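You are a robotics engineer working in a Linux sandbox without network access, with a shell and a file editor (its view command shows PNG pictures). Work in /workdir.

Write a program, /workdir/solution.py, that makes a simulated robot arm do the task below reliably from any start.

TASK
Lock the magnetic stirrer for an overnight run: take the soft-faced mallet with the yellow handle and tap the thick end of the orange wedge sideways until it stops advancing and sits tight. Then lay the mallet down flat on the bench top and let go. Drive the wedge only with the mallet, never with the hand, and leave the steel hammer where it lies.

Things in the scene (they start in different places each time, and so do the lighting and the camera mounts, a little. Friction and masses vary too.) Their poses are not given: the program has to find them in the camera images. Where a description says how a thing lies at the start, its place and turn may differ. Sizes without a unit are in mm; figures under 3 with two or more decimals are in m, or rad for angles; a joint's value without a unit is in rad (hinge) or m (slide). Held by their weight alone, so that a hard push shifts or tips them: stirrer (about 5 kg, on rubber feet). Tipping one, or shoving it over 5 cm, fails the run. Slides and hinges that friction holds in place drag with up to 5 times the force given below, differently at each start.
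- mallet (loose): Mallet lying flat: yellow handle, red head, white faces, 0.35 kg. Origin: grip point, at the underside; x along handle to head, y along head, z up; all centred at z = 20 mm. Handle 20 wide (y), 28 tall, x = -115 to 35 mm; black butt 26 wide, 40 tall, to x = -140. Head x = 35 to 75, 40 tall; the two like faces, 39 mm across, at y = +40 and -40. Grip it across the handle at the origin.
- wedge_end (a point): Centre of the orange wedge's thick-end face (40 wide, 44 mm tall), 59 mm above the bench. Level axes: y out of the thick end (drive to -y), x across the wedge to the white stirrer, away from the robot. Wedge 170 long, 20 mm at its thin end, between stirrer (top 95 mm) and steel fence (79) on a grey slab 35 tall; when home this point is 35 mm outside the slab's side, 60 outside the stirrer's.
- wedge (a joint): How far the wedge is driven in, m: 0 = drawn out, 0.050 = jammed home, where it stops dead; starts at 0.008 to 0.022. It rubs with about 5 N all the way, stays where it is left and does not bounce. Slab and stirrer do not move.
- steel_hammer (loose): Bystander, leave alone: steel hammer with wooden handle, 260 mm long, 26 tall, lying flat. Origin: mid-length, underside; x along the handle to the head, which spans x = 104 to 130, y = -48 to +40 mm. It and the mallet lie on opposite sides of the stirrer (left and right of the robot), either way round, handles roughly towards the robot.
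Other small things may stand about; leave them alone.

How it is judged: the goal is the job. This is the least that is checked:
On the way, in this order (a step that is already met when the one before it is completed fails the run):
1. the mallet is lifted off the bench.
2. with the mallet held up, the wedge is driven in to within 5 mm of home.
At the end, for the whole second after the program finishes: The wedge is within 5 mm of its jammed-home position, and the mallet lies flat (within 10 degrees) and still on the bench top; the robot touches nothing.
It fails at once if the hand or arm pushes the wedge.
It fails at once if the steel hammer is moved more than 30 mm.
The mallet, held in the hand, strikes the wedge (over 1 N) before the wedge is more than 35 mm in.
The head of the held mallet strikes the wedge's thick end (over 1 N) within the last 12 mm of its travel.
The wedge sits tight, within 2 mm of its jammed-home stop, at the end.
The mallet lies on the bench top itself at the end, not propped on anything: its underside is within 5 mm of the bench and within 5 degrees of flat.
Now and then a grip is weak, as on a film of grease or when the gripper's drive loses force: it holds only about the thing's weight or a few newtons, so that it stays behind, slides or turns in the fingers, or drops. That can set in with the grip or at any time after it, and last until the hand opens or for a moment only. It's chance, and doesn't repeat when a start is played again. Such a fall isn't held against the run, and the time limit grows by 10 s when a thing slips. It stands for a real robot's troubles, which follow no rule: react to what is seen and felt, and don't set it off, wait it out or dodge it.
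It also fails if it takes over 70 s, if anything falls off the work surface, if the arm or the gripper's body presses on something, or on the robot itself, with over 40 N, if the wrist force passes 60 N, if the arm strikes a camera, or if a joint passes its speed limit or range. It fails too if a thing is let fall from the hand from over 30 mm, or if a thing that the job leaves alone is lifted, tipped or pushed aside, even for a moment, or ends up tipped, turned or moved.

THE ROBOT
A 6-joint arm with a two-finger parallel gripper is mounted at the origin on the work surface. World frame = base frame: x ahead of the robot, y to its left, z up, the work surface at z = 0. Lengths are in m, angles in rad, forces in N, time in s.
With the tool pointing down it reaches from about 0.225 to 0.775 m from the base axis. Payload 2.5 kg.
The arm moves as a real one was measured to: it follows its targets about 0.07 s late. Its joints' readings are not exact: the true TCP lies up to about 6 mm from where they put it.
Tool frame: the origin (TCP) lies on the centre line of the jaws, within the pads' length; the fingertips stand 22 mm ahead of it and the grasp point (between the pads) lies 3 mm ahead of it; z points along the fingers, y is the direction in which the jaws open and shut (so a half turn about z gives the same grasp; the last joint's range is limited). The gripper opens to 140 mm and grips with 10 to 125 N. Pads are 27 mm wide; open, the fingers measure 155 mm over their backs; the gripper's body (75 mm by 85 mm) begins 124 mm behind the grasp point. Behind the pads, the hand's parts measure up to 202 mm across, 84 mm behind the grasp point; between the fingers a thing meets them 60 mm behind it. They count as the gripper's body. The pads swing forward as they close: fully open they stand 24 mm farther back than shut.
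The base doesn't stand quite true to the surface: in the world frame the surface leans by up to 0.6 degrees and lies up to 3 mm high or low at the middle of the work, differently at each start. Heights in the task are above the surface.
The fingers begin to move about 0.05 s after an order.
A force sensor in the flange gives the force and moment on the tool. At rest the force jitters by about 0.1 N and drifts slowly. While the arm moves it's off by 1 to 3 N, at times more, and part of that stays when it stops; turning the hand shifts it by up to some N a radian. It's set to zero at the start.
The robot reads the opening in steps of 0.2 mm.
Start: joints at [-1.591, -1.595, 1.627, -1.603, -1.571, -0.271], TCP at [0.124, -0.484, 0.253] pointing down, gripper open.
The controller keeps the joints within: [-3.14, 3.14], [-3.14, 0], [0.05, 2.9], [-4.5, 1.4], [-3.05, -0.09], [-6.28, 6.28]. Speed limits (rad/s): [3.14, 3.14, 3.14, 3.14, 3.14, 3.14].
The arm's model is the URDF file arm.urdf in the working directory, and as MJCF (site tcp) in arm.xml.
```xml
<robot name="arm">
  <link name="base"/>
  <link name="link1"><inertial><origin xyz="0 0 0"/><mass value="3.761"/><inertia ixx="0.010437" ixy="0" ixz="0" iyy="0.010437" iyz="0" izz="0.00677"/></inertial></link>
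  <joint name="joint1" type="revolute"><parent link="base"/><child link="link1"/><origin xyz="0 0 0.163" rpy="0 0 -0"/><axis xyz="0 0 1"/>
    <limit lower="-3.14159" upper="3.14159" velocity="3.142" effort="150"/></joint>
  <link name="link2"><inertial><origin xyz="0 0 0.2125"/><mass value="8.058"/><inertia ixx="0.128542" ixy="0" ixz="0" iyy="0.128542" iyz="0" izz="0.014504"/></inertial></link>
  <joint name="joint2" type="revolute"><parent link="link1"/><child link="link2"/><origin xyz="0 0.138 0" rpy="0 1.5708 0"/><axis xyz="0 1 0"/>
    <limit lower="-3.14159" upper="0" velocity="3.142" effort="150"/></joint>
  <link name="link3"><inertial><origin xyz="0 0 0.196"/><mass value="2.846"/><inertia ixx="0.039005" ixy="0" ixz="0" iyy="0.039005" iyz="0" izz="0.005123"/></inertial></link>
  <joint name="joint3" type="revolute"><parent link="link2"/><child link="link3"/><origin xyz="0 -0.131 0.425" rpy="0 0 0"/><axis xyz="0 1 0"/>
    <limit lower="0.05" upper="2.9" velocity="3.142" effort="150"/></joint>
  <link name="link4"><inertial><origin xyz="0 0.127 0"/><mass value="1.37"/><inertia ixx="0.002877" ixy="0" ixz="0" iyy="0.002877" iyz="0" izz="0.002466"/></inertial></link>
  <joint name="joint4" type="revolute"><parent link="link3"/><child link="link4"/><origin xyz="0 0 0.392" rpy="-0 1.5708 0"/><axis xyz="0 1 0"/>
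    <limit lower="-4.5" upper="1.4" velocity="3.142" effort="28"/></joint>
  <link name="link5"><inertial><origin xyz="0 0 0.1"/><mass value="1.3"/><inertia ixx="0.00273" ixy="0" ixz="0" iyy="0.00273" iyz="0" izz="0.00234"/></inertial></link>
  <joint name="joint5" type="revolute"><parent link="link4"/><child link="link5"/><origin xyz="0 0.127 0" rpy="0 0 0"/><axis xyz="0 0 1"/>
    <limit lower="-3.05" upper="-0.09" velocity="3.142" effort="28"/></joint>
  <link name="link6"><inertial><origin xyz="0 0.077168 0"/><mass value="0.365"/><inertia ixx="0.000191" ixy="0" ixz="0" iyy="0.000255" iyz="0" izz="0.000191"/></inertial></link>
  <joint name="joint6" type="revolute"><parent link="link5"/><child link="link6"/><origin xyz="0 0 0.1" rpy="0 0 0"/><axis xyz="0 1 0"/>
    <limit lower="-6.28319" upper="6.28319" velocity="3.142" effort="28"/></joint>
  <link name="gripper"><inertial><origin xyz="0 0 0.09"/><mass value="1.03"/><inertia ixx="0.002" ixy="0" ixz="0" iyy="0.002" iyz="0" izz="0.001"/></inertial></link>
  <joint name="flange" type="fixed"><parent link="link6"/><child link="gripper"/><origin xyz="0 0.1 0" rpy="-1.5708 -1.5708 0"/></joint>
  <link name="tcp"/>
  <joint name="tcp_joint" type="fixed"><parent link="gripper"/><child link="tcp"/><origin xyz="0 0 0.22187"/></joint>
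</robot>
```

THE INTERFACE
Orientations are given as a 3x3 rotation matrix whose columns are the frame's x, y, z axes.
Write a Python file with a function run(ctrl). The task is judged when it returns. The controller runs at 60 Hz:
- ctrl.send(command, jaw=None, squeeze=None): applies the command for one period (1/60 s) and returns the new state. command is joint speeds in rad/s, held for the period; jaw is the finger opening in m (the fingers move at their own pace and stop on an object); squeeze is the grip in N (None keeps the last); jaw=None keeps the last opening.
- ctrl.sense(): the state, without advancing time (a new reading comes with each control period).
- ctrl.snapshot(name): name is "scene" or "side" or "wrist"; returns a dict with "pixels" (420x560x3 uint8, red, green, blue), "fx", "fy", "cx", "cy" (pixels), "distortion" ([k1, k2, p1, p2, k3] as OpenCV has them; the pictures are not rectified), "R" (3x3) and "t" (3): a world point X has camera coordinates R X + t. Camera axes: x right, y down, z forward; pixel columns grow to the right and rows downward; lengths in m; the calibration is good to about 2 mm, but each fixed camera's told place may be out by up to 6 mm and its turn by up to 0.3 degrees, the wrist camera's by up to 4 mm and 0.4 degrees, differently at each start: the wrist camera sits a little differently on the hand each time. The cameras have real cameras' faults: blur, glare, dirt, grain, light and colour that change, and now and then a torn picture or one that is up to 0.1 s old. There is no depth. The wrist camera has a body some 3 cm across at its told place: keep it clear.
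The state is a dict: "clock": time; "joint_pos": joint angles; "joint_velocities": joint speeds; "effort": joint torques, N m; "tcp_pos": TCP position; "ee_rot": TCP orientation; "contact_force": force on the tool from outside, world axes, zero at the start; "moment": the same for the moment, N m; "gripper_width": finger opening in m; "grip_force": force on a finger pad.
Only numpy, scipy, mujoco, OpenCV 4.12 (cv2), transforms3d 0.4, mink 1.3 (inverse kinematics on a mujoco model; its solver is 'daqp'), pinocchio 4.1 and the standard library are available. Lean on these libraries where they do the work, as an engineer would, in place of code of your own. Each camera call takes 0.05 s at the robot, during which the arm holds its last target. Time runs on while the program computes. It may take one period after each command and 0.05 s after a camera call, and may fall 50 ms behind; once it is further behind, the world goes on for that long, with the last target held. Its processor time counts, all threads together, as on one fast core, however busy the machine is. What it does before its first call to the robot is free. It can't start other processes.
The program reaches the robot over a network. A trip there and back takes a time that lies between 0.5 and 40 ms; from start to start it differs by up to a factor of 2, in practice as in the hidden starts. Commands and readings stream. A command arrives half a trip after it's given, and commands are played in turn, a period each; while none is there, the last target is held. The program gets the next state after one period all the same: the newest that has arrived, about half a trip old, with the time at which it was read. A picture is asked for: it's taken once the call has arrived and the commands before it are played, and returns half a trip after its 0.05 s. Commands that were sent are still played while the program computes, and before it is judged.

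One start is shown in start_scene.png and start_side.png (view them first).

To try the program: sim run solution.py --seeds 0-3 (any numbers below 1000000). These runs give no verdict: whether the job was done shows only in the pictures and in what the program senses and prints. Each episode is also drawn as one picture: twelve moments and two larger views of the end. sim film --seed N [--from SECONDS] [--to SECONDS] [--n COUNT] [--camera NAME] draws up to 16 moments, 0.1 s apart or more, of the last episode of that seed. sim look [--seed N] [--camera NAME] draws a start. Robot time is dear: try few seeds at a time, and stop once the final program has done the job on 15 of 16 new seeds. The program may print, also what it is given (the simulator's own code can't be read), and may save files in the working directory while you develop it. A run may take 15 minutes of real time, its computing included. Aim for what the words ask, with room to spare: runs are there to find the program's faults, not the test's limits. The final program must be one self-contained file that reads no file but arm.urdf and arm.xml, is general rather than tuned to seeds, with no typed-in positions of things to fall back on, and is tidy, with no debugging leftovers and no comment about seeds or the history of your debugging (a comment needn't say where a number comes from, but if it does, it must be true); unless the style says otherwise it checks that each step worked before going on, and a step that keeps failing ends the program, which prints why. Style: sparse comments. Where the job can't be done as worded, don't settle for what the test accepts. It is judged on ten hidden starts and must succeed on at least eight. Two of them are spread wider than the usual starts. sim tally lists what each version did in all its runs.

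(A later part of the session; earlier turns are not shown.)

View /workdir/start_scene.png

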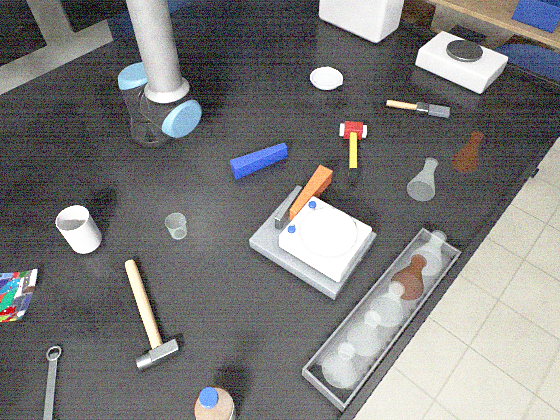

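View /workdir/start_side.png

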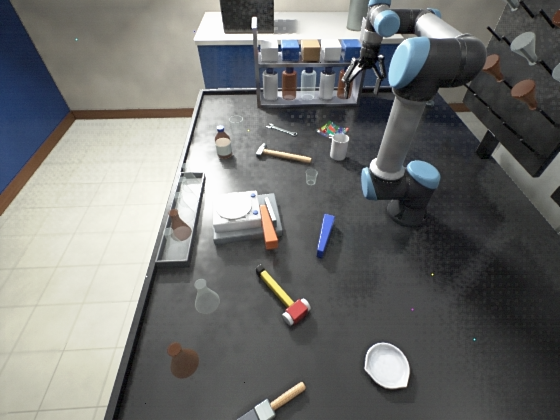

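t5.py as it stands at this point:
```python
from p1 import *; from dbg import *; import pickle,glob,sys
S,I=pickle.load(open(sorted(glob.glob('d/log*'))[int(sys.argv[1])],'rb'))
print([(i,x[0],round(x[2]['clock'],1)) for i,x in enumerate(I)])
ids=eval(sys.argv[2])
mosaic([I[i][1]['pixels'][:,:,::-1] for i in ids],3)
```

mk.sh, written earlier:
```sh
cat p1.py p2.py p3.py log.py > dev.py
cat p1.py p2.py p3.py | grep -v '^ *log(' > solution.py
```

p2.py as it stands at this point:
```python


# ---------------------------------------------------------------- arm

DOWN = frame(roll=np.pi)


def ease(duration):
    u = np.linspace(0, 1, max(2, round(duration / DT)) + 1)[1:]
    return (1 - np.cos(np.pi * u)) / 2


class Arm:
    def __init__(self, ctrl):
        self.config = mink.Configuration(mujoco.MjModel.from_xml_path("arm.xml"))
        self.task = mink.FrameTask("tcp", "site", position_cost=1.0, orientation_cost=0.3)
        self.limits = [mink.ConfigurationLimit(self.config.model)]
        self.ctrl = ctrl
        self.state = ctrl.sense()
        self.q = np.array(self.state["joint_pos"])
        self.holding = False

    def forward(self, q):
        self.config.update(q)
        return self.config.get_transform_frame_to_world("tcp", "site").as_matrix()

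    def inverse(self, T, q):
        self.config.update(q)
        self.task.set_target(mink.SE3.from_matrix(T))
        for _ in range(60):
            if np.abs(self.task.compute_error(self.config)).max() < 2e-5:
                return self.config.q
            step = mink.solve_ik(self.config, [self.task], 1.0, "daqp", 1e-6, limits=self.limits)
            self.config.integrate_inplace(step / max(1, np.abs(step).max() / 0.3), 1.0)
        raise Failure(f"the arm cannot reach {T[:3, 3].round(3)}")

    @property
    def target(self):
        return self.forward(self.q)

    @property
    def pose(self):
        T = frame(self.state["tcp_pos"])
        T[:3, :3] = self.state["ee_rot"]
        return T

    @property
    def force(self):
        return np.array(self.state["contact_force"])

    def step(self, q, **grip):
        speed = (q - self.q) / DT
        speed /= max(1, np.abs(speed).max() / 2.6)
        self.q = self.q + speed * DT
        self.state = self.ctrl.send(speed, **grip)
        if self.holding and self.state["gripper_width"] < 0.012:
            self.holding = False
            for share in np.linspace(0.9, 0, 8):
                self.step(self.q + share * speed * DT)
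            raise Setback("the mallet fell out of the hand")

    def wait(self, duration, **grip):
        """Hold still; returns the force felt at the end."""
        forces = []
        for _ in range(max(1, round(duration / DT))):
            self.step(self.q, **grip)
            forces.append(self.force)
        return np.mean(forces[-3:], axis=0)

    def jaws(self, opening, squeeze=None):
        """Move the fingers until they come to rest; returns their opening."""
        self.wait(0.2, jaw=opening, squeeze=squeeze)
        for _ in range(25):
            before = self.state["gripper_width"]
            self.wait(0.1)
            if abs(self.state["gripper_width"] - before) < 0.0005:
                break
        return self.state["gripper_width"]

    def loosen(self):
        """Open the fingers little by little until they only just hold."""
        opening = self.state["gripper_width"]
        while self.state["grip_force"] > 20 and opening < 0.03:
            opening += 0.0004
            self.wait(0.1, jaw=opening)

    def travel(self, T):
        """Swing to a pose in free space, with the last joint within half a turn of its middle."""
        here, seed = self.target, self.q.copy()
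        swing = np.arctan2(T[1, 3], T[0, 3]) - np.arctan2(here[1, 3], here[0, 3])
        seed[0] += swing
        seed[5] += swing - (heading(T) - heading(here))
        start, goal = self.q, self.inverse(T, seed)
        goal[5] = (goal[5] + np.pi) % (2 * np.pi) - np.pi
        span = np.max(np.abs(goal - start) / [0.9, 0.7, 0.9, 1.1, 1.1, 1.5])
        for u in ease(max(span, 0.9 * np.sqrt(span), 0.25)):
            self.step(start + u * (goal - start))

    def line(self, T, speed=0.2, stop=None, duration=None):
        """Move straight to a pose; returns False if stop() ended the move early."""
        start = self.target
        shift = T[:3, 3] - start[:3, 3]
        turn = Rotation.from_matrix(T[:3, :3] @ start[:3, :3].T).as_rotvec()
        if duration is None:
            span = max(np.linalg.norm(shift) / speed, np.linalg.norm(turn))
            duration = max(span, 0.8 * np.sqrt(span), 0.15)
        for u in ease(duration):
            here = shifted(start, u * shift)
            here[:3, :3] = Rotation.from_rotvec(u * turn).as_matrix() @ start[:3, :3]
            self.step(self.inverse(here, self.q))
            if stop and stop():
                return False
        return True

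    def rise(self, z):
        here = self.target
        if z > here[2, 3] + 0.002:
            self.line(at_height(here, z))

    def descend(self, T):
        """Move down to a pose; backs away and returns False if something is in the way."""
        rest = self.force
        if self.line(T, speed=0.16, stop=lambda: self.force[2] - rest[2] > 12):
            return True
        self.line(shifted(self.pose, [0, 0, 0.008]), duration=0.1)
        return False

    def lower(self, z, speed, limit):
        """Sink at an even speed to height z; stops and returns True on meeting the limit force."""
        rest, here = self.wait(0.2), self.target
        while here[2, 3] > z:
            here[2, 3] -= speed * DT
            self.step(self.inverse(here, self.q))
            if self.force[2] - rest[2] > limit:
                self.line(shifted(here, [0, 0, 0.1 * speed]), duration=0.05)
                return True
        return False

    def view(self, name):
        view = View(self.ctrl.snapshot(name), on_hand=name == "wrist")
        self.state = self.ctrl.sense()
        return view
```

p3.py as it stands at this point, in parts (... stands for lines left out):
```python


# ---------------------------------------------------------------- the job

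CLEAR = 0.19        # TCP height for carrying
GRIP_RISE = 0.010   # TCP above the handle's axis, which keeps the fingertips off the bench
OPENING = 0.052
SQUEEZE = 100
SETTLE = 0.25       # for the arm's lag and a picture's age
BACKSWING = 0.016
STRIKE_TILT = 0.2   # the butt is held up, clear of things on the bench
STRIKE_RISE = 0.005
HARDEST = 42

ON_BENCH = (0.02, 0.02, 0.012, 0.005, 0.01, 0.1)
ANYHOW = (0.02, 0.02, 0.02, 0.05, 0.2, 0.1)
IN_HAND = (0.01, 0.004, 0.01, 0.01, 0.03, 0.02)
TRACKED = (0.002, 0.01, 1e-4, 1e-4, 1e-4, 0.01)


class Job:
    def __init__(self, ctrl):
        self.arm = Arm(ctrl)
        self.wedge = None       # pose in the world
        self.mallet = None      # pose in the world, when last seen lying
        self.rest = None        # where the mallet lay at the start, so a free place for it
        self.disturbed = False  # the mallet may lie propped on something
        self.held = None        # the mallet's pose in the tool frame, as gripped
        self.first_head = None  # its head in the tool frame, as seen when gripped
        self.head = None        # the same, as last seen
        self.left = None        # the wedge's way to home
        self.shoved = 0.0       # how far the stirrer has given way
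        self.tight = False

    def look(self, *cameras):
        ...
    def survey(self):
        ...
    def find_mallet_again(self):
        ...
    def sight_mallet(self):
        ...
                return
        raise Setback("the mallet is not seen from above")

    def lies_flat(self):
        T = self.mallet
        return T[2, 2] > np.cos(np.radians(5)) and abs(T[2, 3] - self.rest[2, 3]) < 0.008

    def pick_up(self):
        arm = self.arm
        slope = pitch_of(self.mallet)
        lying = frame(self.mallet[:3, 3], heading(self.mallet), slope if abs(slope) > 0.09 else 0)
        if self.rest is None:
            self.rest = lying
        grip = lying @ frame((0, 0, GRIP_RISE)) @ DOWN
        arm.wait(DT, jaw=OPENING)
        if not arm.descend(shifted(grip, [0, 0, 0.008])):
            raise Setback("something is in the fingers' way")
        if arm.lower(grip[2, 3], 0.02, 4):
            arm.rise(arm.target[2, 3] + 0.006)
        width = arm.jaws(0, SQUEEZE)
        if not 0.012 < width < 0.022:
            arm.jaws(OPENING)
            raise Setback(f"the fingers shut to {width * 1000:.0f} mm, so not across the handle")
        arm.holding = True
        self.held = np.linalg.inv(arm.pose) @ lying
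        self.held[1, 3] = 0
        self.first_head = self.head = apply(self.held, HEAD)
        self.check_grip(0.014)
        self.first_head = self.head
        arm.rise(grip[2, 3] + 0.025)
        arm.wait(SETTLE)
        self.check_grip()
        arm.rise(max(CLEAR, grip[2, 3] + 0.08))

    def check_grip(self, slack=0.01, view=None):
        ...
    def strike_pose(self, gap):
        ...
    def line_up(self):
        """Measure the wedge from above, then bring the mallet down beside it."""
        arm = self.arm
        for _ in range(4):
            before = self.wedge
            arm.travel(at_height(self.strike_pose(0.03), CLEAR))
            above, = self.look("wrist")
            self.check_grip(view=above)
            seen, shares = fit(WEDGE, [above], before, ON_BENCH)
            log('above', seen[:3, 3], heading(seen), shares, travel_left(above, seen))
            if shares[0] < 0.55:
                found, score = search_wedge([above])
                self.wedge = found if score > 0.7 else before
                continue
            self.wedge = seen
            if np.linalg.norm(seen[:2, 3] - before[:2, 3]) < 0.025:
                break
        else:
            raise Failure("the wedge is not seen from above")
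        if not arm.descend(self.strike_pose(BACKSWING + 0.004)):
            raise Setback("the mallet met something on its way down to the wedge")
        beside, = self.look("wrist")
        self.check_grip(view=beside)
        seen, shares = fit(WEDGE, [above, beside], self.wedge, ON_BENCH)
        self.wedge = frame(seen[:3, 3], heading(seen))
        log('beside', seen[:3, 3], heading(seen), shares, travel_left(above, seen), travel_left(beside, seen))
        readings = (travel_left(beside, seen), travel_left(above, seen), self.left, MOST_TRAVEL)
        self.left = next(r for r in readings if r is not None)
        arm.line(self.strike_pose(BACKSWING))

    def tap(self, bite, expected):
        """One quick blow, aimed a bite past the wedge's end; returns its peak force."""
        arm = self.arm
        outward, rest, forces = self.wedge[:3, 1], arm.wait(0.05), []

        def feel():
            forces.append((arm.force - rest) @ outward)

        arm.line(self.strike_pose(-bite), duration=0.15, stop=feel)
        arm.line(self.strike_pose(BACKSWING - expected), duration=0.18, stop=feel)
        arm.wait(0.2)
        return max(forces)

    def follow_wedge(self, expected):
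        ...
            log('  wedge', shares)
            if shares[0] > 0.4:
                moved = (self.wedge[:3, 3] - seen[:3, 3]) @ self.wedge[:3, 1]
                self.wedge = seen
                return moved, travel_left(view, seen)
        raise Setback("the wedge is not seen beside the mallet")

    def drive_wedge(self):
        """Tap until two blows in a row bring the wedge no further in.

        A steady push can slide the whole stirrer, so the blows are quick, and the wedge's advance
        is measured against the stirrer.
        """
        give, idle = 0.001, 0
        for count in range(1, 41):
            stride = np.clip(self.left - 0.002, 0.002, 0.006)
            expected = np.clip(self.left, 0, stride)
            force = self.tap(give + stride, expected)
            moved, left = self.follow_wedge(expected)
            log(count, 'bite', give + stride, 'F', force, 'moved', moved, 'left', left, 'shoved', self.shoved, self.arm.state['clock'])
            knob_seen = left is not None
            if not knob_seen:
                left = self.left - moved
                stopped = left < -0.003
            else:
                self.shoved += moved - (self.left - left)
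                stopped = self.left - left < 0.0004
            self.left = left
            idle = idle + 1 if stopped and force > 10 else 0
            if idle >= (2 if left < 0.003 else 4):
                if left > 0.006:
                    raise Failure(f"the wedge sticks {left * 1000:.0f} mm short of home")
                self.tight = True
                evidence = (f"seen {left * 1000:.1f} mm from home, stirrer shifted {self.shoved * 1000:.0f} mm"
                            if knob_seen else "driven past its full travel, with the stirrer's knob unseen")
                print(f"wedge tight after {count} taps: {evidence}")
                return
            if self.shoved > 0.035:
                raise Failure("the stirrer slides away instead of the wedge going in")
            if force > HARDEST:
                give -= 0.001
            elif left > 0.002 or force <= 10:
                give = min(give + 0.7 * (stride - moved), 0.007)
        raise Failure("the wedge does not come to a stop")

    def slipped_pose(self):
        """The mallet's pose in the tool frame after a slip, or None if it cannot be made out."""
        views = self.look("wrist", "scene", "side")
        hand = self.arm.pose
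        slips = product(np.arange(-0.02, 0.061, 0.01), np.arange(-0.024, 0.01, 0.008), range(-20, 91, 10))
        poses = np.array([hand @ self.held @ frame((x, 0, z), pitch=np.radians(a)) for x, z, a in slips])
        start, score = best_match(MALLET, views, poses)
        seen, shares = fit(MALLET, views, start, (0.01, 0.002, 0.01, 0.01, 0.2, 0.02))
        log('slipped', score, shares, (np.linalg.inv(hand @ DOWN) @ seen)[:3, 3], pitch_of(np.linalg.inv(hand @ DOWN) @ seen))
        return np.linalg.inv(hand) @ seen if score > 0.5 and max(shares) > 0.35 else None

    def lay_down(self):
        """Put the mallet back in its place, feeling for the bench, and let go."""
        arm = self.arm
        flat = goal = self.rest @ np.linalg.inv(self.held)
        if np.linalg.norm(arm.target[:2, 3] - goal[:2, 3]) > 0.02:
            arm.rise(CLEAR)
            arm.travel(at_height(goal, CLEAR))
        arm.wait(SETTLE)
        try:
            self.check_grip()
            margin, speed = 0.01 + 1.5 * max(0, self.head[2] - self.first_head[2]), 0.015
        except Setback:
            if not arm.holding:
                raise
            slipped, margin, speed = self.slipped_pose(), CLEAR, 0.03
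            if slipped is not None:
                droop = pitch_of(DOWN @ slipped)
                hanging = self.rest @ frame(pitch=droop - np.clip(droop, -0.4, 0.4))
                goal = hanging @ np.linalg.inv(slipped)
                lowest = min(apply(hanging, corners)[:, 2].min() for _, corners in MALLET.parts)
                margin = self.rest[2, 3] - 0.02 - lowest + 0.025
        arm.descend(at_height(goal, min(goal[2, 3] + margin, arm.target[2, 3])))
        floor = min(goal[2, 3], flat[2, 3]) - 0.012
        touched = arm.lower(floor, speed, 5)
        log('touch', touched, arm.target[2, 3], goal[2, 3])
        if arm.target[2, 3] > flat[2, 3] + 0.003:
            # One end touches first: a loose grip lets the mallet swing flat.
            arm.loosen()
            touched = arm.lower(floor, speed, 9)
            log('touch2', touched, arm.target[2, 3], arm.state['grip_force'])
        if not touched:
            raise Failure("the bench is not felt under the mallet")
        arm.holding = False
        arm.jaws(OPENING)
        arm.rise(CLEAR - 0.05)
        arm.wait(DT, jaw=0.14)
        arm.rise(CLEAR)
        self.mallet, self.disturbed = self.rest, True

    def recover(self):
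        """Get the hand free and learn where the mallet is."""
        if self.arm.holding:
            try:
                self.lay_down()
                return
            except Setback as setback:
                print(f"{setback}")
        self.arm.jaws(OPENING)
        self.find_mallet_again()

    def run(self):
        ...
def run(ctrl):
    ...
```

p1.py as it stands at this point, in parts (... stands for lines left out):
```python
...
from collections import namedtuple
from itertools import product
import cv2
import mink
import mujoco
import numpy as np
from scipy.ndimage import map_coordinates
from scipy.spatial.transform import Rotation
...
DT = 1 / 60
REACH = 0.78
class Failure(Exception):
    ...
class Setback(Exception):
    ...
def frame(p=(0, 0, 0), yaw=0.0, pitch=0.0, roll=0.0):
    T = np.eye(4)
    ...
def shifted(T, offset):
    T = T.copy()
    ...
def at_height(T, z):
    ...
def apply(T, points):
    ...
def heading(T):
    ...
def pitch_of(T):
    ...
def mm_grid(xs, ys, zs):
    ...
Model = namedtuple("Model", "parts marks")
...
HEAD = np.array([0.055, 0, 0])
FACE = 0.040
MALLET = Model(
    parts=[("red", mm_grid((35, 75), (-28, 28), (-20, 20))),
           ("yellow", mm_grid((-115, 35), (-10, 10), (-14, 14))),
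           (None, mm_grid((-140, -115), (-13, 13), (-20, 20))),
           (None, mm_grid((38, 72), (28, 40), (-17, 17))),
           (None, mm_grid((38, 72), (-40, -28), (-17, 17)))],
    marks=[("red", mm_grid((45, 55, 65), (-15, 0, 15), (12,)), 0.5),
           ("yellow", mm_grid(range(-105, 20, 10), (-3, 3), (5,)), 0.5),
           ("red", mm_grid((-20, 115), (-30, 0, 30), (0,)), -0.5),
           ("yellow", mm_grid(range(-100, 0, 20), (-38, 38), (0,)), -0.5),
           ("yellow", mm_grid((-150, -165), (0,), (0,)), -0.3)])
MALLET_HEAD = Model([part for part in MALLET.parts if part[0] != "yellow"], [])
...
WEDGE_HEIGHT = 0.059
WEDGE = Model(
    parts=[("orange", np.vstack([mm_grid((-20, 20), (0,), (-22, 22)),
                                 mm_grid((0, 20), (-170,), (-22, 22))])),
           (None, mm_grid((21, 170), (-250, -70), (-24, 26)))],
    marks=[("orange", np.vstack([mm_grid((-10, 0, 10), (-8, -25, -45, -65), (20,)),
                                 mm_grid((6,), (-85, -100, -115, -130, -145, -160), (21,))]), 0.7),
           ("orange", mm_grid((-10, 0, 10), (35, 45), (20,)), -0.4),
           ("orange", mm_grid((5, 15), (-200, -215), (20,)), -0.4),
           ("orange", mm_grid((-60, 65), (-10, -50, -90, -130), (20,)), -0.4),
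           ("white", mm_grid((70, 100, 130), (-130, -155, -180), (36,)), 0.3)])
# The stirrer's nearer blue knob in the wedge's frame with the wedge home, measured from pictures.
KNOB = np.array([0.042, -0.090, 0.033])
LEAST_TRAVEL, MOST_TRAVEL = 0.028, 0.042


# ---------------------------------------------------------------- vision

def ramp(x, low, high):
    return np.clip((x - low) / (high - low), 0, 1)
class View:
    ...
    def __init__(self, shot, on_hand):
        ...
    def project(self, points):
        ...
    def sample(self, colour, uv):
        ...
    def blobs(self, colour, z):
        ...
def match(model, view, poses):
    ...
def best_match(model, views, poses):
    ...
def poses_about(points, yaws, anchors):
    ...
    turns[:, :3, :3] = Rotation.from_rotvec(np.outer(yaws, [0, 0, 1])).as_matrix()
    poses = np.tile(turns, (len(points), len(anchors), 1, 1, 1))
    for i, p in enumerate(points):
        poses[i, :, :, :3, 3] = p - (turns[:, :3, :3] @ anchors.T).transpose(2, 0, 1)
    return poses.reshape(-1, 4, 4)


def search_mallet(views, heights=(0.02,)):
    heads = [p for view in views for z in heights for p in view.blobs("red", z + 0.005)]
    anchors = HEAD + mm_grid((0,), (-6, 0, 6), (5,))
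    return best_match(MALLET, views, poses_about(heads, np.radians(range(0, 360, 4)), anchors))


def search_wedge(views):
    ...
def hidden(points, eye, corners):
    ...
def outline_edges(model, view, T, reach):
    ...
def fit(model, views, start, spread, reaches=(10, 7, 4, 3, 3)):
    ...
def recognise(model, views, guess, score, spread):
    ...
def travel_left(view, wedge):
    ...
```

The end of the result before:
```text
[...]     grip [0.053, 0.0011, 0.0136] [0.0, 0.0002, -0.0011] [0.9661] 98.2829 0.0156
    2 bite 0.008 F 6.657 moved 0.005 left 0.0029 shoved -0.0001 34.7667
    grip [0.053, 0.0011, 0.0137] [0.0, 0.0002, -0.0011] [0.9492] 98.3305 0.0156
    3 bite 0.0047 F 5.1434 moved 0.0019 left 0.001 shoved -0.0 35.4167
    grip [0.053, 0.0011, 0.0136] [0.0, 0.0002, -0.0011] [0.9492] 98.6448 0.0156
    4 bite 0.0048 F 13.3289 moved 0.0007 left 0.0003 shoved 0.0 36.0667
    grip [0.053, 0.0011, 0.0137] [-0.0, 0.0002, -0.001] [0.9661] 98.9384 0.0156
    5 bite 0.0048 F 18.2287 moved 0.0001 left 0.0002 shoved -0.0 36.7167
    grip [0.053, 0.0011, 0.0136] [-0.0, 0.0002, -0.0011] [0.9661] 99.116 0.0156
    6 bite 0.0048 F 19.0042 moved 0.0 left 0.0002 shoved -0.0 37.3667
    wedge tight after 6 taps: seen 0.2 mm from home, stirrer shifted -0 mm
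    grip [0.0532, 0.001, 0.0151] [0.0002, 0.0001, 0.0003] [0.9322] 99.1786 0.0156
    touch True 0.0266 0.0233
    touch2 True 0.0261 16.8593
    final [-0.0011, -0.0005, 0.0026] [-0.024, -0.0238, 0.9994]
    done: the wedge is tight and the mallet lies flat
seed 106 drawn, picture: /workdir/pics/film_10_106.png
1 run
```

```bash
cd /workdir; sim film --seed 106 --from 15.5 --to 19.5 --n 12 --camera wrist; python - <<'E'
import pickle,glob,numpy as np
np.set_printoptions(precision=3,suppress=True,linewidth=200)
S,I=pickle.load(open(sorted(glob.glob('d/log*'))[-1],'rb'))
for c,k,s in S[::4]:
    if 16<s['clock']<19.5 or np.linalg.norm(s['contact_force'])>22: print(round(s['clock'],2),s['tcp_pos'],s['contact_force'],s['moment'],round(s['grip_force']),s['gripper_width'])
print([(i,x[0],round(x[2]['clock'],1)) for i,x in enumerate(I)])
E
python t5.py -1 '(10,17,20,21,22,18)' >/dev/null
```

View /workdir/m.png

```text
picture: /workdir/pics/part_0_106.png
16.07 [0.464 0.193 0.038] [-1.99  -1.399  0.175] [-0.034  0.072  0.039] 0 0.052072
16.13 [0.464 0.193 0.038] [-2.114 -1.324  1.122] [-0.037  0.071  0.045] 0 0.052072
16.2 [0.464 0.193 0.038] [-2.176 -1.52   0.854] [-0.028  0.058  0.034] 0 0.052072
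16.27 [0.464 0.193 0.037] [-2.172 -1.82   1.248] [-0.038  0.07   0.044] 0 0.052072
16.33 [0.464 0.193 0.036] [-1.802 -1.829  0.562] [-0.044  0.068  0.061] 0 0.052072
16.4 [0.464 0.193 0.035] [-1.697 -1.565  0.631] [-0.042  0.068  0.049] 0 0.052072
16.47 [0.464 0.193 0.034] [-2.378 -1.674  1.117] [-0.034  0.098  0.045] 0 0.052072
16.53 [0.464 0.193 0.032] [-1.921 -1.533  0.794] [-0.031  0.06   0.055] 0 0.052072
16.6 [0.464 0.193 0.031] [-2.405 -1.482  0.562] [-0.04   0.059  0.048] 0 0.052072
16.67 [0.464 0.193 0.03 ] [-2.257 -1.722 -0.018] [-0.046  0.053  0.04 ] 0 0.052072
16.73 [0.464 0.193 0.029] [-2.321 -1.5    0.141] [-0.033  0.058  0.038] 0 0.037904
16.8 [0.464 0.193 0.029] [-3.094 -2.326  2.551] [ 1.157 -0.388  0.132] 4 0.021344
16.87 [0.464 0.194 0.03 ] [-5.336 -1.694  8.887] [-0.155  0.972  0.119] 98 0.01564
16.93 [0.464 0.194 0.03 ] [-5.222 -1.576  9.431] [-0.079  1.027  0.153] 98 0.01564
17.0 [0.464 0.194 0.03 ] [-5.145 -1.358  9.558] [-0.064  1.011  0.147] 98 0.01564
17.13 [0.464 0.194 0.03 ] [-1.581 -0.859  0.665] [ 0.077 -0.178  0.14 ] 98 0.01564
17.2 [0.463 0.193 0.032] [-1.437  0.488 -6.367] [0.414 0.096 0.105] 98 0.01564
17.27 [0.463 0.194 0.038] [-1.642  2.475 -6.668] [1.335 0.072 0.275] 98 0.01564
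17.33 [0.463 0.194 0.047] [-1.639  2.371 -4.741] [1.497 0.083 0.32 ] 98 0.01564
17.4 [0.464 0.194 0.053] [-1.579  1.323 -4.082] [1.308 0.038 0.305] 98 0.01564
17.47 [0.464 0.194 0.054] [-0.34   2.566 -5.306] [ 1.404 -0.265  0.35 ] 98 0.01564
17.53 [0.464 0.194 0.055] [ 0.36   2.145 -5.727] [ 1.384 -0.486  0.406] 98 0.01564
17.6 [0.464 0.194 0.054] [ 0.183  2.221 -5.467] [ 1.394 -0.556  0.412] 98 0.01564
17.73 [0.464 0.194 0.055] [ 0.914  2.151 -6.365] [ 1.413 -0.707  0.438] 98 0.01564
17.8 [0.463 0.194 0.057] [-0.195  3.335 -9.118] [ 1.813 -0.2    0.413] 98 0.01564
17.87 [0.463 0.194 0.064] [-0.978  3.636 -9.19 ] [ 1.831 -0.02   0.392] 98 0.01564
17.93 [0.463 0.194 0.077] [-1.336  2.907 -7.972] [ 1.612 -0.021  0.321] 98 0.01564
18.0 [0.463 0.194 0.095] [-1.715  1.119 -6.511] [1.095 0.021 0.233] 98 0.01564
18.07 [0.464 0.194 0.115] [-1.473 -1.663 -4.233] [-0.061  0.103  0.043] 98 0.01564
18.13 [0.464 0.193 0.135] [-2.209 -1.472 -3.123] [-0.017  0.104  0.017] 98 0.01564
18.2 [0.464 0.194 0.155] [-2.372 -1.121 -1.989] [-0.015  0.078  0.043] 98 0.01564
18.27 [0.464 0.194 0.171] [-1.773 -1.029 -0.921] [-0.014  0.108  0.03 ] 98 0.01564
18.33 [0.464 0.194 0.183] [-1.47  -1.466 -0.856] [-0.025  0.02   0.059] 97 0.01564
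18.4 [0.464 0.194 0.189] [-2.122 -1.511 -0.8  ] [-0.061  0.071  0.034] 37 0.018216
18.47 [0.464 0.194 0.19 ] [-2.946 -2.15  -2.449] [-0.18   0.206  0.029] 23 0.018584
18.53 [0.466 0.197 0.19 ] [-4.545 -2.875 -3.451] [-0.18   0.177  0.035] 104 0.012144
18.6 [0.47  0.201 0.19 ] [-3.857 -3.818 -2.736] [-0.141  0.046  0.069] 104 0.012144
18.67 [0.474 0.206 0.19 ] [-2.179 -2.081 -2.758] [-0.095 -0.172  0.068] 104 0.012144
18.73 [0.479 0.211 0.19 ] [-2.494 -0.809 -1.837] [-0.059 -0.391  0.044] 104 0.012144
18.8 [0.483 0.215 0.19 ] [-1.018 -0.97  -2.671] [-0.031 -0.591  0.042] 104 0.012144
18.87 [0.485 0.218 0.19 ] [-1.154 -1.401 -2.191] [-0.016 -0.701  0.036] 104 0.012144
18.93 [0.485 0.219 0.189] [-1.887 -1.49  -2.483] [-0.104 -0.589  0.042] 104 0.012144
19.0 [0.485 0.219 0.19 ] [-2.602 -2.152 -2.787] [-0.147 -0.509  0.041] 104 0.012144
19.07 [0.485 0.219 0.19 ] [-2.439 -2.161 -2.082] [-0.153 -0.503  0.058] 104 0.012144
19.33 [0.485 0.219 0.19 ] [-2.498 -1.734 -2.33 ] [-0.106 -0.485  0.05 ] 104 0.012144
19.4 [0.486 0.217 0.19 ] [-2.846  1.273 -2.608] [ 0.376 -0.347 -0.045] 104 0.012144
19.47 [0.489 0.209 0.19 ] [-2.649  1.971 -2.531] [ 0.428 -0.337 -0.039] 104 0.012144
23.26 [ 0.377 -0.315  0.046] [-7.75  14.883 40.514] [ 3.091  2.576 -0.376] 108 0.012144
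25.19 [ 0.377 -0.315  0.046] [-5.096 10.359 28.287] [ 2.146  1.731 -0.267] 19 0.018768
29.26 [ 0.376 -0.319  0.026] [-3.867  8.409 24.046] [2.648 1.777 0.116] 99 0.01564
41.25 [ 0.376 -0.319  0.026] [-5.462  9.075 24.254] [2.912 2.017 0.002] 102 0.01564
42.52 [ 0.376 -0.319  0.025] [-5.066  8.722 23.161] [2.735 1.908 0.017] 17 0.01932
[(0, 'scene', 0.1), (1, 'side', 0.1), (2, 'wrist', 1.9), (3, 'wrist', 3.2), (4, 'wrist', 5.3), (5, 'wrist', 5.9), (6, 'wrist', 8.2), (7, 'wrist', 9.2), (8, 'wrist', 10.0), (9, 'wrist', 10.6), (10, 'wrist', 11.3), (11, 'wrist', 13.7), (12, 'scene', 13.8), (13, 'side', 13.9), (14, 'wrist', 14.9), (15, 'scene', 14.9), (16, 'side', 15.0), (17, 'wrist', 17.1), (18, 'wrist', 17.7), (19, 'wrist', 19.1), (20, 'wrist', 19.2), (21, 'wrist', 19.3), (22, 'wrist', 20.8), (23, 'wrist', 20.9), (24, 'wrist', 21.0), (25, 'wrist', 21.3), (26, 'scene', 21.3), (27, 'side', 21.4), (28, 'wrist', 27.3), (29, 'scene', 27.3), (30, 'side', 27.4), (31, 'wrist', 29.5), (32, 'wrist', 30.1), (33, 'wrist', 32.3), (34, 'wrist', 33.3), (35, 'wrist', 34.1), (36, 'wrist', 34.8), (37, 'wrist', 35.4), (38, 'wrist', 36.1), (39, 'wrist', 36.7), (40, 'wrist', 37.4), (41, 'wrist', 39.4), (42, 'wrist', 44.5), (43, 'scene', 44.6), (44, 'side', 44.6)]
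```

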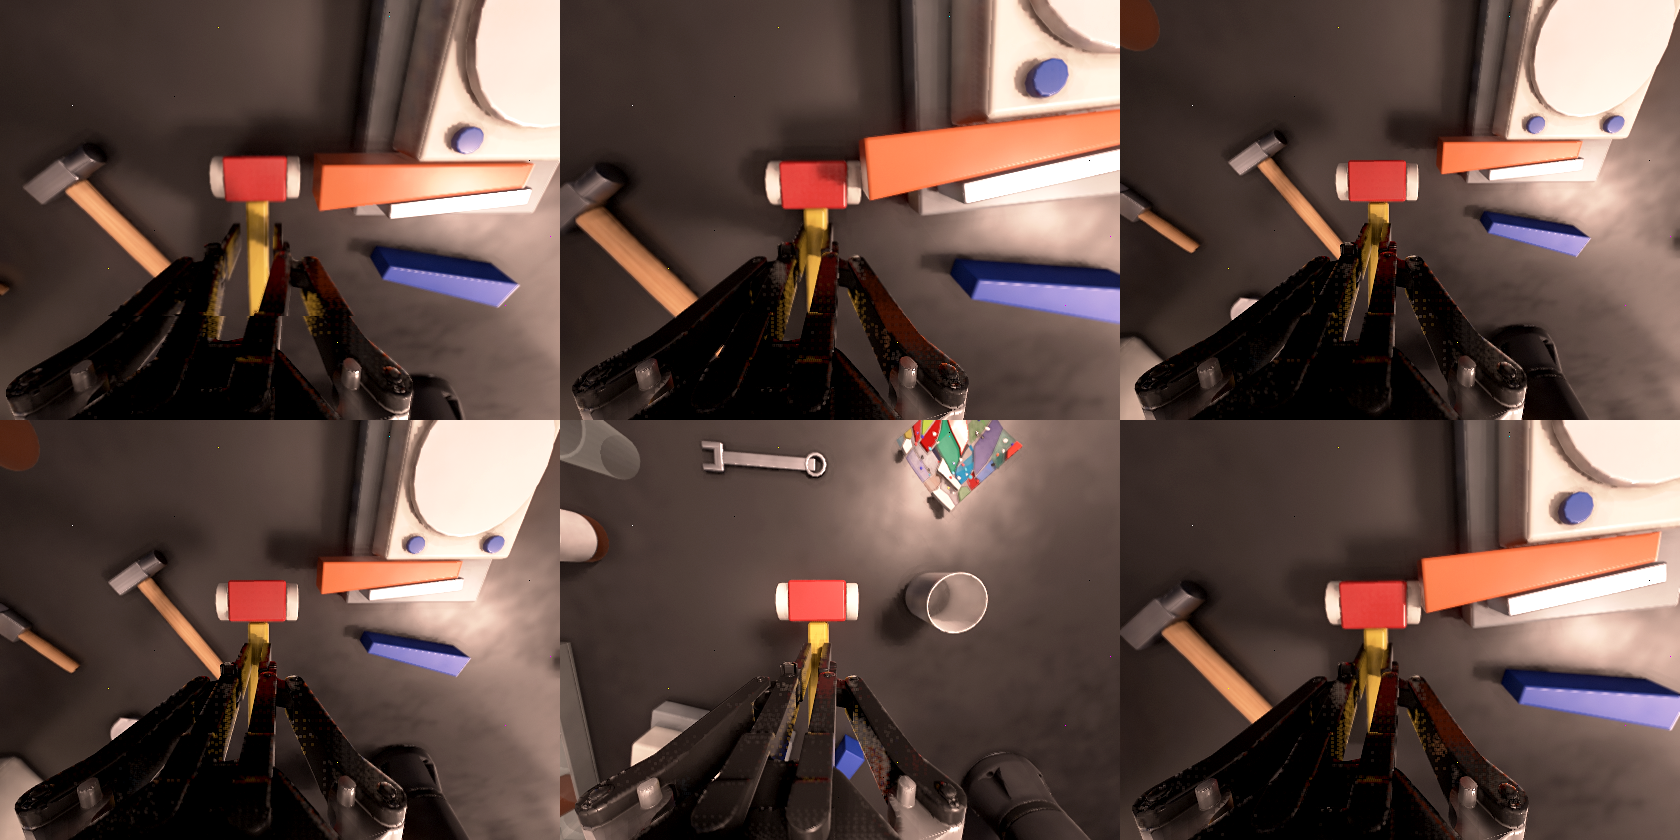

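```bash
cd /workdir; python - <<'E'
s=open('p2.py').read()
s=s.replace('self.state["gripper_width"] < 0.012','self.state["gripper_width"] < 0.007')
s=s.replace('''    def lower(self, z, speed, limit):''','''    def lower(self, z, limit, speed=0.012):''')
open('p2.py','w').write(s)
s=open('p3.py').read()
s=s.replace('GRIP_RISE = 0.010','GRIP_RISE = 0.009').replace('''OPENING = 0.052
''','''OPENING = 0.052
TIPS = 0.020        # fingertips ahead of the TCP at that opening
''')
a=s.index("        if self.rest is None:"); b=s.index("        width = arm.jaws(0")
s=s[:a]+'''        # A dropped mallet can lie so near the wedge that it must be taken further down the handle.
        grips = [lying @ frame((x, 0, GRIP_RISE)) @ DOWN for x in (0, -0.025, -0.05)]
        grip = max(grips, key=lambda T: min(0.06, self.distance_to_wedge(T[:3, 3])))
        arm.wait(DT, jaw=OPENING)
        if not arm.descend(shifted(grip, [0, 0, 0.003])):
            raise Setback("something is in the fingers' way")
        if arm.lower(grip[2, 3] - 0.02, 3.5):
            arm.wait(0.1)
            rise = arm.pose[2, 3] - TIPS + AXIS_HEIGHT + GRIP_RISE - grip[2, 3]
            log('bench', rise)
            lying, grip = shifted(lying, [0, 0, rise]), shifted(grip, [0, 0, rise])
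        arm.line(grip)
        if self.rest is None:
            self.rest = frame(lying[:3, 3], heading(lying))
'''+s[b:]
s=s.replace('''    def pick_up(self):
''','''    def distance_to_wedge(self, point):
        x, y, _ = apply(np.linalg.inv(self.wedge), point)
        return np.hypot(x, y - np.clip(y, -0.17, 0))

    def pick_up(self):
        """Feel for the bench on either side of the handle, grip just above it, and lift."""
''')
s=s.replace('''        return T[2, 2] > np.cos(np.radians(5)) and abs(T[2, 3] - self.rest[2, 3]) < 0.008''','''        return abs(pitch_of(T)) < 0.07 and abs(T[2, 1]) < 0.14 and T[2, 3] < self.rest[2, 3] + 0.012''')
s=s.replace('''margin, speed = 0.01 + 1.5 * max(0, self.head[2] - self.first_head[2]), 0.015''','''sag = max(0, self.head[2] - apply(self.held, HEAD)[2])
            margin, speed = 0.008 + 1.5 * sag, 0.012''').replace('CLEAR, 0.03\n','CLEAR, 0.02\n')
s=s.replace('arm.lower(floor, speed, 5)','arm.lower(floor, 4, speed)').replace('arm.lower(floor, speed, 9)','arm.lower(floor, 8)')
s=s.replace('self.rest[2, 3] - 0.02 - lowest + 0.025','self.rest[2, 3] - AXIS_HEIGHT - lowest + 0.02')
s=s.replace('''        self.arm.jaws(OPENING)
        self.find''','''        self.find''').replace('print(f"{setback}")','print(setback)')
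s=s.replace('''        self.tight = False
''','''        self.give = 0.001       # how much of a blow's depth the arm and the grip absorb
        self.firm = 12.0        # a blow this hard moves the wedge, unless it is home
        self.tight = False
''')
s=s.replace('give, idle = 0.001, 0','idle = 0').replace('self.tap(give + stride','self.tap(self.give + stride').replace("'bite', give","'bite', self.give")
s=s.replace('''            self.left = left
            idle = idle + 1 if stopped and force > 10 else 0
''','''                if self.left - left > 0.8 * stride and left > 0.004:
                    self.firm = max(12.0, force)
            self.left = left
            idle = idle + 1 if stopped and force >= self.firm else 0
''')
s=s.replace('''                give -= 0.001
            elif left > 0.002 or force <= 10:
                give = min(give + 0.7 * (stride - moved), 0.007)
''','''                self.give -= 0.001
            elif stopped and not idle:
                self.give += 0.001
            elif left > 0.002:
                self.give += 0.7 * (stride - moved)
            if self.give > 0.014:
                self.give = 0.001
                raise Setback("the blows do not reach the wedge")
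''').replace('{self.shoved * 1000:.0f}','{abs(self.shoved) * 1000:.0f}')
open('p3.py','w').write(s)
s=open('p1.py').read()
s=s.replace('''HEAD = np''','''AXIS_HEIGHT = 0.020
HEAD = np''').replace('heights=(0.02,)','heights=(AXIS_HEIGHT,)').replace('LEAST_TRAVEL, MOST_TRAVEL = 0.028, 0.042','MOST_TRAVEL = 0.042')
open('p1.py','w').write(s)
E
sh mk.sh
cat > oned.py <<'E'
import numpy as np
def tap(bite,Fw,Fs,left,T=.15,back=.016):
    dt=1e-4;x=-back;v=0;w=0;wv=0;s=0;sv=0;pk=0;f=-back
    for i in range(5000):
        t=i*dt; r=-back+(back+bite)*(1-np.cos(np.pi*t/T))/2 if t<T else bite-(back+bite)*(1-np.cos(np.pi*min(1,(t-T)/.18)))/2
        fv=(r-f)/.02; f+=fv*dt
        F=max(0,12000*(x-w)+60*(v-wv)) if x>w else 0; pk=max(pk,F)
        v+=dt*(6000*(f-x)+400*(fv-v)-F)/10; x+=v*dt
        fr=np.clip(.15*(wv-sv)/dt*.9+F*.97,-Fw,Fw)+(max(0,2e5*(w-s-left)+200*(wv-sv)) if w-s>left else 0)
        wv+=dt*(F-fr)/.15; w+=wv*dt
        sv+=dt*(fr-np.clip(5*sv/dt+fr,-Fs,Fs))/5; s+=sv*dt
    return w,s,pk
for T,back in((.15,.016),(.117,.022),(.1,.025)):
  for Fw,Fs in((10,19),(20,19),(25,19),(25,15)):
    print(T,Fw,Fs,[tuple(np.round(np.array(tap(b,Fw,Fs,1,T,back))*[1e3,1e3,1],1).tolist()) for b in (.006,.009,.012)])
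  print('jam',[tuple(np.round(np.array(tap(b,10,19,0,T,back))*[1e3,1e3,1],1).tolist()) for b in (.003,.005,.009,.012)])
E
python oned.py
```

```text
0.15 10 19 [(6.1, 0.0, 14.4), (9.2, 0.0, 16.2), (12.3, 0.0, 18.0)]
0.15 20 19 [(4.6, 0.3, 23.6), (7.6, 0.5, 24.6), (10.6, 0.6, 25.4)]
0.15 25 19 [(4.9, 2.1, 28.3), (8.0, 3.0, 29.3), (11.1, 3.7, 30.2)]
0.15 25 15 [(5.9, 3.7, 28.2), (9.3, 5.2, 29.3), (12.7, 6.6, 30.2)]
jam [(2.0, 2.0, 31.4), (4.6, 4.6, 39.4), (11.1, 11.1, 52.2), (16.8, 16.8, 60.2)]
0.117 10 19 [(6.6, 0.0, 18.9), (9.7, 0.0, 22.6), (12.8, 0.0, 25.6)]
0.117 20 19 [(5.3, 0.2, 25.0), (8.2, 0.3, 26.6), (11.3, 0.4, 28.2)]
0.117 25 19 [(5.3, 1.6, 29.7), (8.4, 2.2, 31.2), (11.5, 2.6, 32.4)]
0.117 25 15 [(6.3, 3.0, 29.7), (9.5, 4.0, 31.2), (12.8, 4.8, 32.4)]
jam [(2.5, 2.5, 36.0), (5.6, 5.6, 45.6), (13.6, 13.6, 62.0), (21.0, 21.0, 72.8)]
0.1 10 19 [(6.6, 0.0, 21.6), (9.7, 0.0, 26.3), (12.8, 0.0, 29.9)]
0.1 20 19 [(5.4, 0.2, 25.7), (8.3, 0.3, 28.1), (11.4, 0.3, 30.7)]
0.1 25 19 [(5.4, 1.4, 30.3), (8.4, 1.8, 32.1), (11.5, 2.2, 33.9)]
0.1 25 15 [(6.2, 2.7, 30.3), (9.4, 3.4, 32.1), (12.7, 4.1, 33.9)]
jam [(2.5, 2.5, 37.4), (5.7, 5.7, 47.7), (14.3, 14.3, 65.8), (22.3, 22.3, 77.9)]
```

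```bash
cd /workdir; python - <<'E'
s=open('p3.py').read()
s=s.replace('''BACKSWING = 0.016
''','')
s=s.replace('''HARDEST = 42
''','''HARDEST = 42

Swing = namedtuple("Swing", "length duration")
LIGHT, SHARP = Swing(0.016, 0.15), Swing(0.022, 0.117)
''')
s=s.replace('BACKSWING + 0.004','0.02').replace('BACKSWING','self.swing.length').replace('duration=0.15, stop=feel','duration=self.swing.duration, stop=feel')
s=s.replace('''        self.give = 0.001       #''','''        self.swing = LIGHT
        self.give = 0.001       #''')
a=s.index('    def drive_wedge'); b=s.index('    def slipped_pose')
s=s[:a]+'''    def drive_wedge(self):
        """Tap until firm blows bring the wedge no further in.

        A steady push can slide the whole stirrer, so the blows are quick, and the wedge's advance
        is measured against the stirrer.
        """
        idle = 0
        for count in range(1, 41):
            stride = np.clip(self.left - 0.002, 0.002, 0.006)
            expected = np.clip(self.left, 0, stride)
            force = self.tap(self.give + stride, expected)
            moved, left = self.follow_wedge(expected)
            log(count, 'bite', self.give + stride, 'F', force, 'moved', moved, 'left', left, 'shoved', self.shoved, self.arm.state['clock'])
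            gained = moved if left is None else self.left - left
            self.left -= gained
            self.shoved += moved - gained
            stopped = self.left < -0.003 if left is None else gained < 0.0004
            idle = idle + 1 if stopped and force >= self.firm else 0
            if idle >= (2 if self.left < 0.003 else 4):
                if self.left > 0.006:
                    raise Failure(f"the wedge sticks {self.left * 1000:.0f} mm short of home")
                self.tight = True
                print(f"wedge tight after {count} taps: " + (
                    "driven past its full travel, with the stirrer's knob unseen" if left is None else
                    f"seen {left * 1000:.1f} mm from home, stirrer shifted {abs(self.shoved) * 1000:.0f} mm"))
                return
            if self.shoved > 0.042:
                raise Failure("the stirrer slides away instead of the wedge going in")
            if self.left > 0.004:
                if self.shoved > 0.004:
                    self.swing = SHARP
                if left is not None and gained > 0.8 * stride:
                    self.firm = max(12.0, 0.8 * force)
            if force > HARDEST:
                self.give -= 0.001
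            elif stopped and not idle:
                self.give += 0.001
            elif self.left > 0.002:
                self.give += 0.7 * (stride - gained)
            if self.give > 0.01 and force < 8:
                self.give = 0.001
                raise Setback("the blows do not reach the wedge")
            self.give = min(self.give, 0.01)
        raise Failure("the wedge does not come to a stop")

'''+s[b:]
open('p3.py','w').write(s)
E
sh mk.sh
cat > inj.sh <<'E'
(sed "$4" dev.py; echo "AT,LEVEL,DUR,SPOOF=$2"; cat inj.py) > inj_$1.py; sim run inj_$1.py --seeds $3 | grep -v -e '  wedge \[' -e '^    grip.* 9[789]\.[0-9]* 0.01[56]' | cut -c1-170
E
sh inj.sh a "1.0,1.0,0.5,True" 113 's/self.swing = LIGHT/self.swing = SHARP/'; sh inj.sh b "2.5,-1,.4,False" 117 ''
```

```text
seed 113: ran (34.81 s, 0.61 s of it while the program computed)
  peaks (forces smoothed over 0.04 s; joint_speed as a share of its limit): {'wrist_N': 15.28, 'joint_speed': 0.45}
  printed:
    rec 0.995 [0.9062, 1.0, 1.0] [0.4716, 0.1193, 0.0621] 0.2097 -0.002
    rec 0.9076 [0.9385, 0.9815, 0.6957] [0.6351, -0.2957, 0.0201] -1.099 -0.002
    bench -0.0024
    INJECT 7.5083
    weak at 7.925 0.020089999999999976 0.7225015852600336
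    the mallet fell out of the hand, at 9 s
    rec 0.8266 [0.5385, 1.0, 0.7692] [0.6249, -0.2824, 0.0198] -1.0318 -0.0224
    bench -0.0068
    above [0.4723, 0.1207, 0.0559] 0.2113 [0.9189] 0.0348
    beside [0.4719, 0.1207, 0.0561] 0.2172 [0.9189, 0.6304] 0.0351 None
    1 bite 0.007 F 8.2435 moved 0.0027 left 0.0326 shoved 0.0 19.5667
    2 bite 0.0095 F 8.8408 moved 0.0049 left 0.0276 shoved 0.0002 20.1833
    3 bite 0.0101 F 9.781 moved 0.0056 left 0.0217 shoved 0.0001 20.8
    4 bite 0.0102 F 9.0586 moved 0.0055 left 0.0166 shoved -0.0002 21.4167
    5 bite 0.0108 F 9.4948 moved 0.006 left 0.0103 shoved 0.0002 22.025
    6 bite 0.0106 F 9.4344 moved 0.0056 left 0.0047 shoved -0.0001 22.6417
    7 bite 0.0076 F 9.4429 moved 0.003 left 0.0017 shoved -0.0001 23.2583
    8 bite 0.0069 F 16.7482 moved 0.0015 left 0.0005 shoved -0.0 23.875
    9 bite 0.0069 F 24.6593 moved 0.002 left -0.0 shoved 0.0003 24.4917
    10 bite 0.0069 F 24.8132 moved 0.001 left 0.001 shoved 0.0018 25.1
    11 bite 0.0069 F 20.0559 moved 0.0021 left -0.0002 shoved 0.0038 25.7167
    12 bite 0.0069 F 25.9306 moved 0.0017 left 0.0003 shoved 0.0048 26.3333
    13 bite 0.0069 F 24.1254 moved 0.0018 left 0.0002 shoved 0.0069 26.95
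    wedge tight after 13 taps: seen 0.2 mm from home, stirrer shifted 9 mm
    touch True 0.0275 0.0266
    final [-0.0028, -0.0017, 0.0058] [0.0514, 0.0292, 0.9983]
    done: the wedge is tight and the mallet lies flat
seed 113 drawn, picture: /workdir/pics/film_11_113.png
1 run
seed 117: ran (34.72 s, 0.51 s of it while the program computed)
  peaks (forces smoothed over 0.04 s; joint_speed as a share of its limit): {'wrist_N': 11.99, 'joint_speed': 0.75}
  printed:
    rec 0.9892 [1.0, 0.9615, 1.0] [0.5022, 0.2014, 0.0552] -0.2206 -0.0001
    rec 0.8677 [0.9714, 0.3818, 0.7619] [0.5852, -0.3945, 0.0116] 1.3547 -0.0024
    bench 0.007
    INJECT 8.5083
    the mallet fell out of the hand, at 9 s
    rec 0.8412 [0.9552, 0.913, 0.8444] [0.5772, 0.1807, 0.0444] 0.8149 0.4621
    grip [0.0522, 0.0013, 0.0118] [0.0019, -0.0, 0.0022] [1.0] 103.5503 0.0162
    above [0.5032, 0.1991, 0.0517] -0.2216 [1.0] 0.0328
    grip [0.0521, 0.0013, 0.0122] [0.0018, -0.0, 0.0025] [1.0] 103.5607 0.0162
    beside [0.503, 0.2, 0.052] -0.2187 [1.0, 0.9783] 0.0335 0.0329
    grip [0.0521, 0.0012, 0.0123] [0.0017, -0.0001, 0.0027] [1.0] 103.6005 0.0162
    1 bite 0.007 F 10.4383 moved 0.0042 left 0.0288 shoved 0.0 20.1417
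    grip [0.0521, 0.0012, 0.0121] [0.0018, -0.0, 0.0024] [1.0] 103.5999 0.0162
    2 bite 0.0083 F 13.3141 moved 0.0055 left 0.0232 shoved 0.0001 20.7833
    grip [0.052, 0.0012, 0.0125] [0.0017, -0.0001, 0.0029] [1.0] 103.6028 0.0162
    3 bite 0.0086 F 10.292 moved 0.0056 left 0.0177 shoved 0.0 21.4333
    grip [0.0521, 0.0013, 0.0119] [0.0018, 0.0, 0.0023] [0.9153] 103.5992 0.0162
    4 bite 0.0089 F 10.7341 moved 0.0061 left 0.0117 shoved 0.0001 22.0833
    grip [0.0521, 0.0013, 0.0121] [0.0018, -0.0, 0.0025] [0.9831] 103.5999 0.0162
    5 bite 0.009 F 10.6903 moved 0.0059 left 0.0058 shoved 0.0002 22.7333
    grip [0.0521, 0.0012, 0.0123] [0.0018, -0.0001, 0.0026] [0.9153] 103.5997 0.0162
    6 bite 0.0069 F 10.3683 moved 0.0039 left 0.002 shoved 0.0002 23.375
    grip [0.0521, 0.0013, 0.0121] [0.0017, -0.0, 0.0025] [0.9153] 103.5998 0.0162
    7 bite 0.0051 F 10.3902 moved 0.0024 left -0.0003 shoved 0.0003 24.0167
    grip [0.0521, 0.0013, 0.012] [0.0018, -0.0, 0.0023] [0.9153] 103.5959 0.0162
    8 bite 0.0051 F 18.9354 moved 0.0019 left -0.0012 shoved 0.0003 24.6667
    grip [0.052, 0.0012, 0.0123] [0.0017, -0.0, 0.0027] [1.0] 103.5956 0.0162
    9 bite 0.0051 F 21.3398 moved 0.0018 left -0.0012 shoved 0.0013 25.3167
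    grip [0.052, 0.0012, 0.0124] [0.0017, -0.0001, 0.0028] [1.0] 103.5991 0.0162
    10 bite 0.0051 F 21.5546 moved 0.0018 left -0.0011 shoved 0.0031 25.9667
    wedge tight after 10 taps: seen -1.1 mm from home, stirrer shifted 5 mm
    grip [0.0517, 0.0011, 0.0133] [0.0014, -0.0002, 0.0036] [0.9661] 103.6147 0.0162
    touch True 0.0208 0.0236
    final [0.0009, -0.0039, -0.007] [0.0039, -0.008, 1.0]
    done: the wedge is tight and the mallet lies flat
seed 117 drawn, picture: /workdir/pics/film_12_117.png
1 run
```

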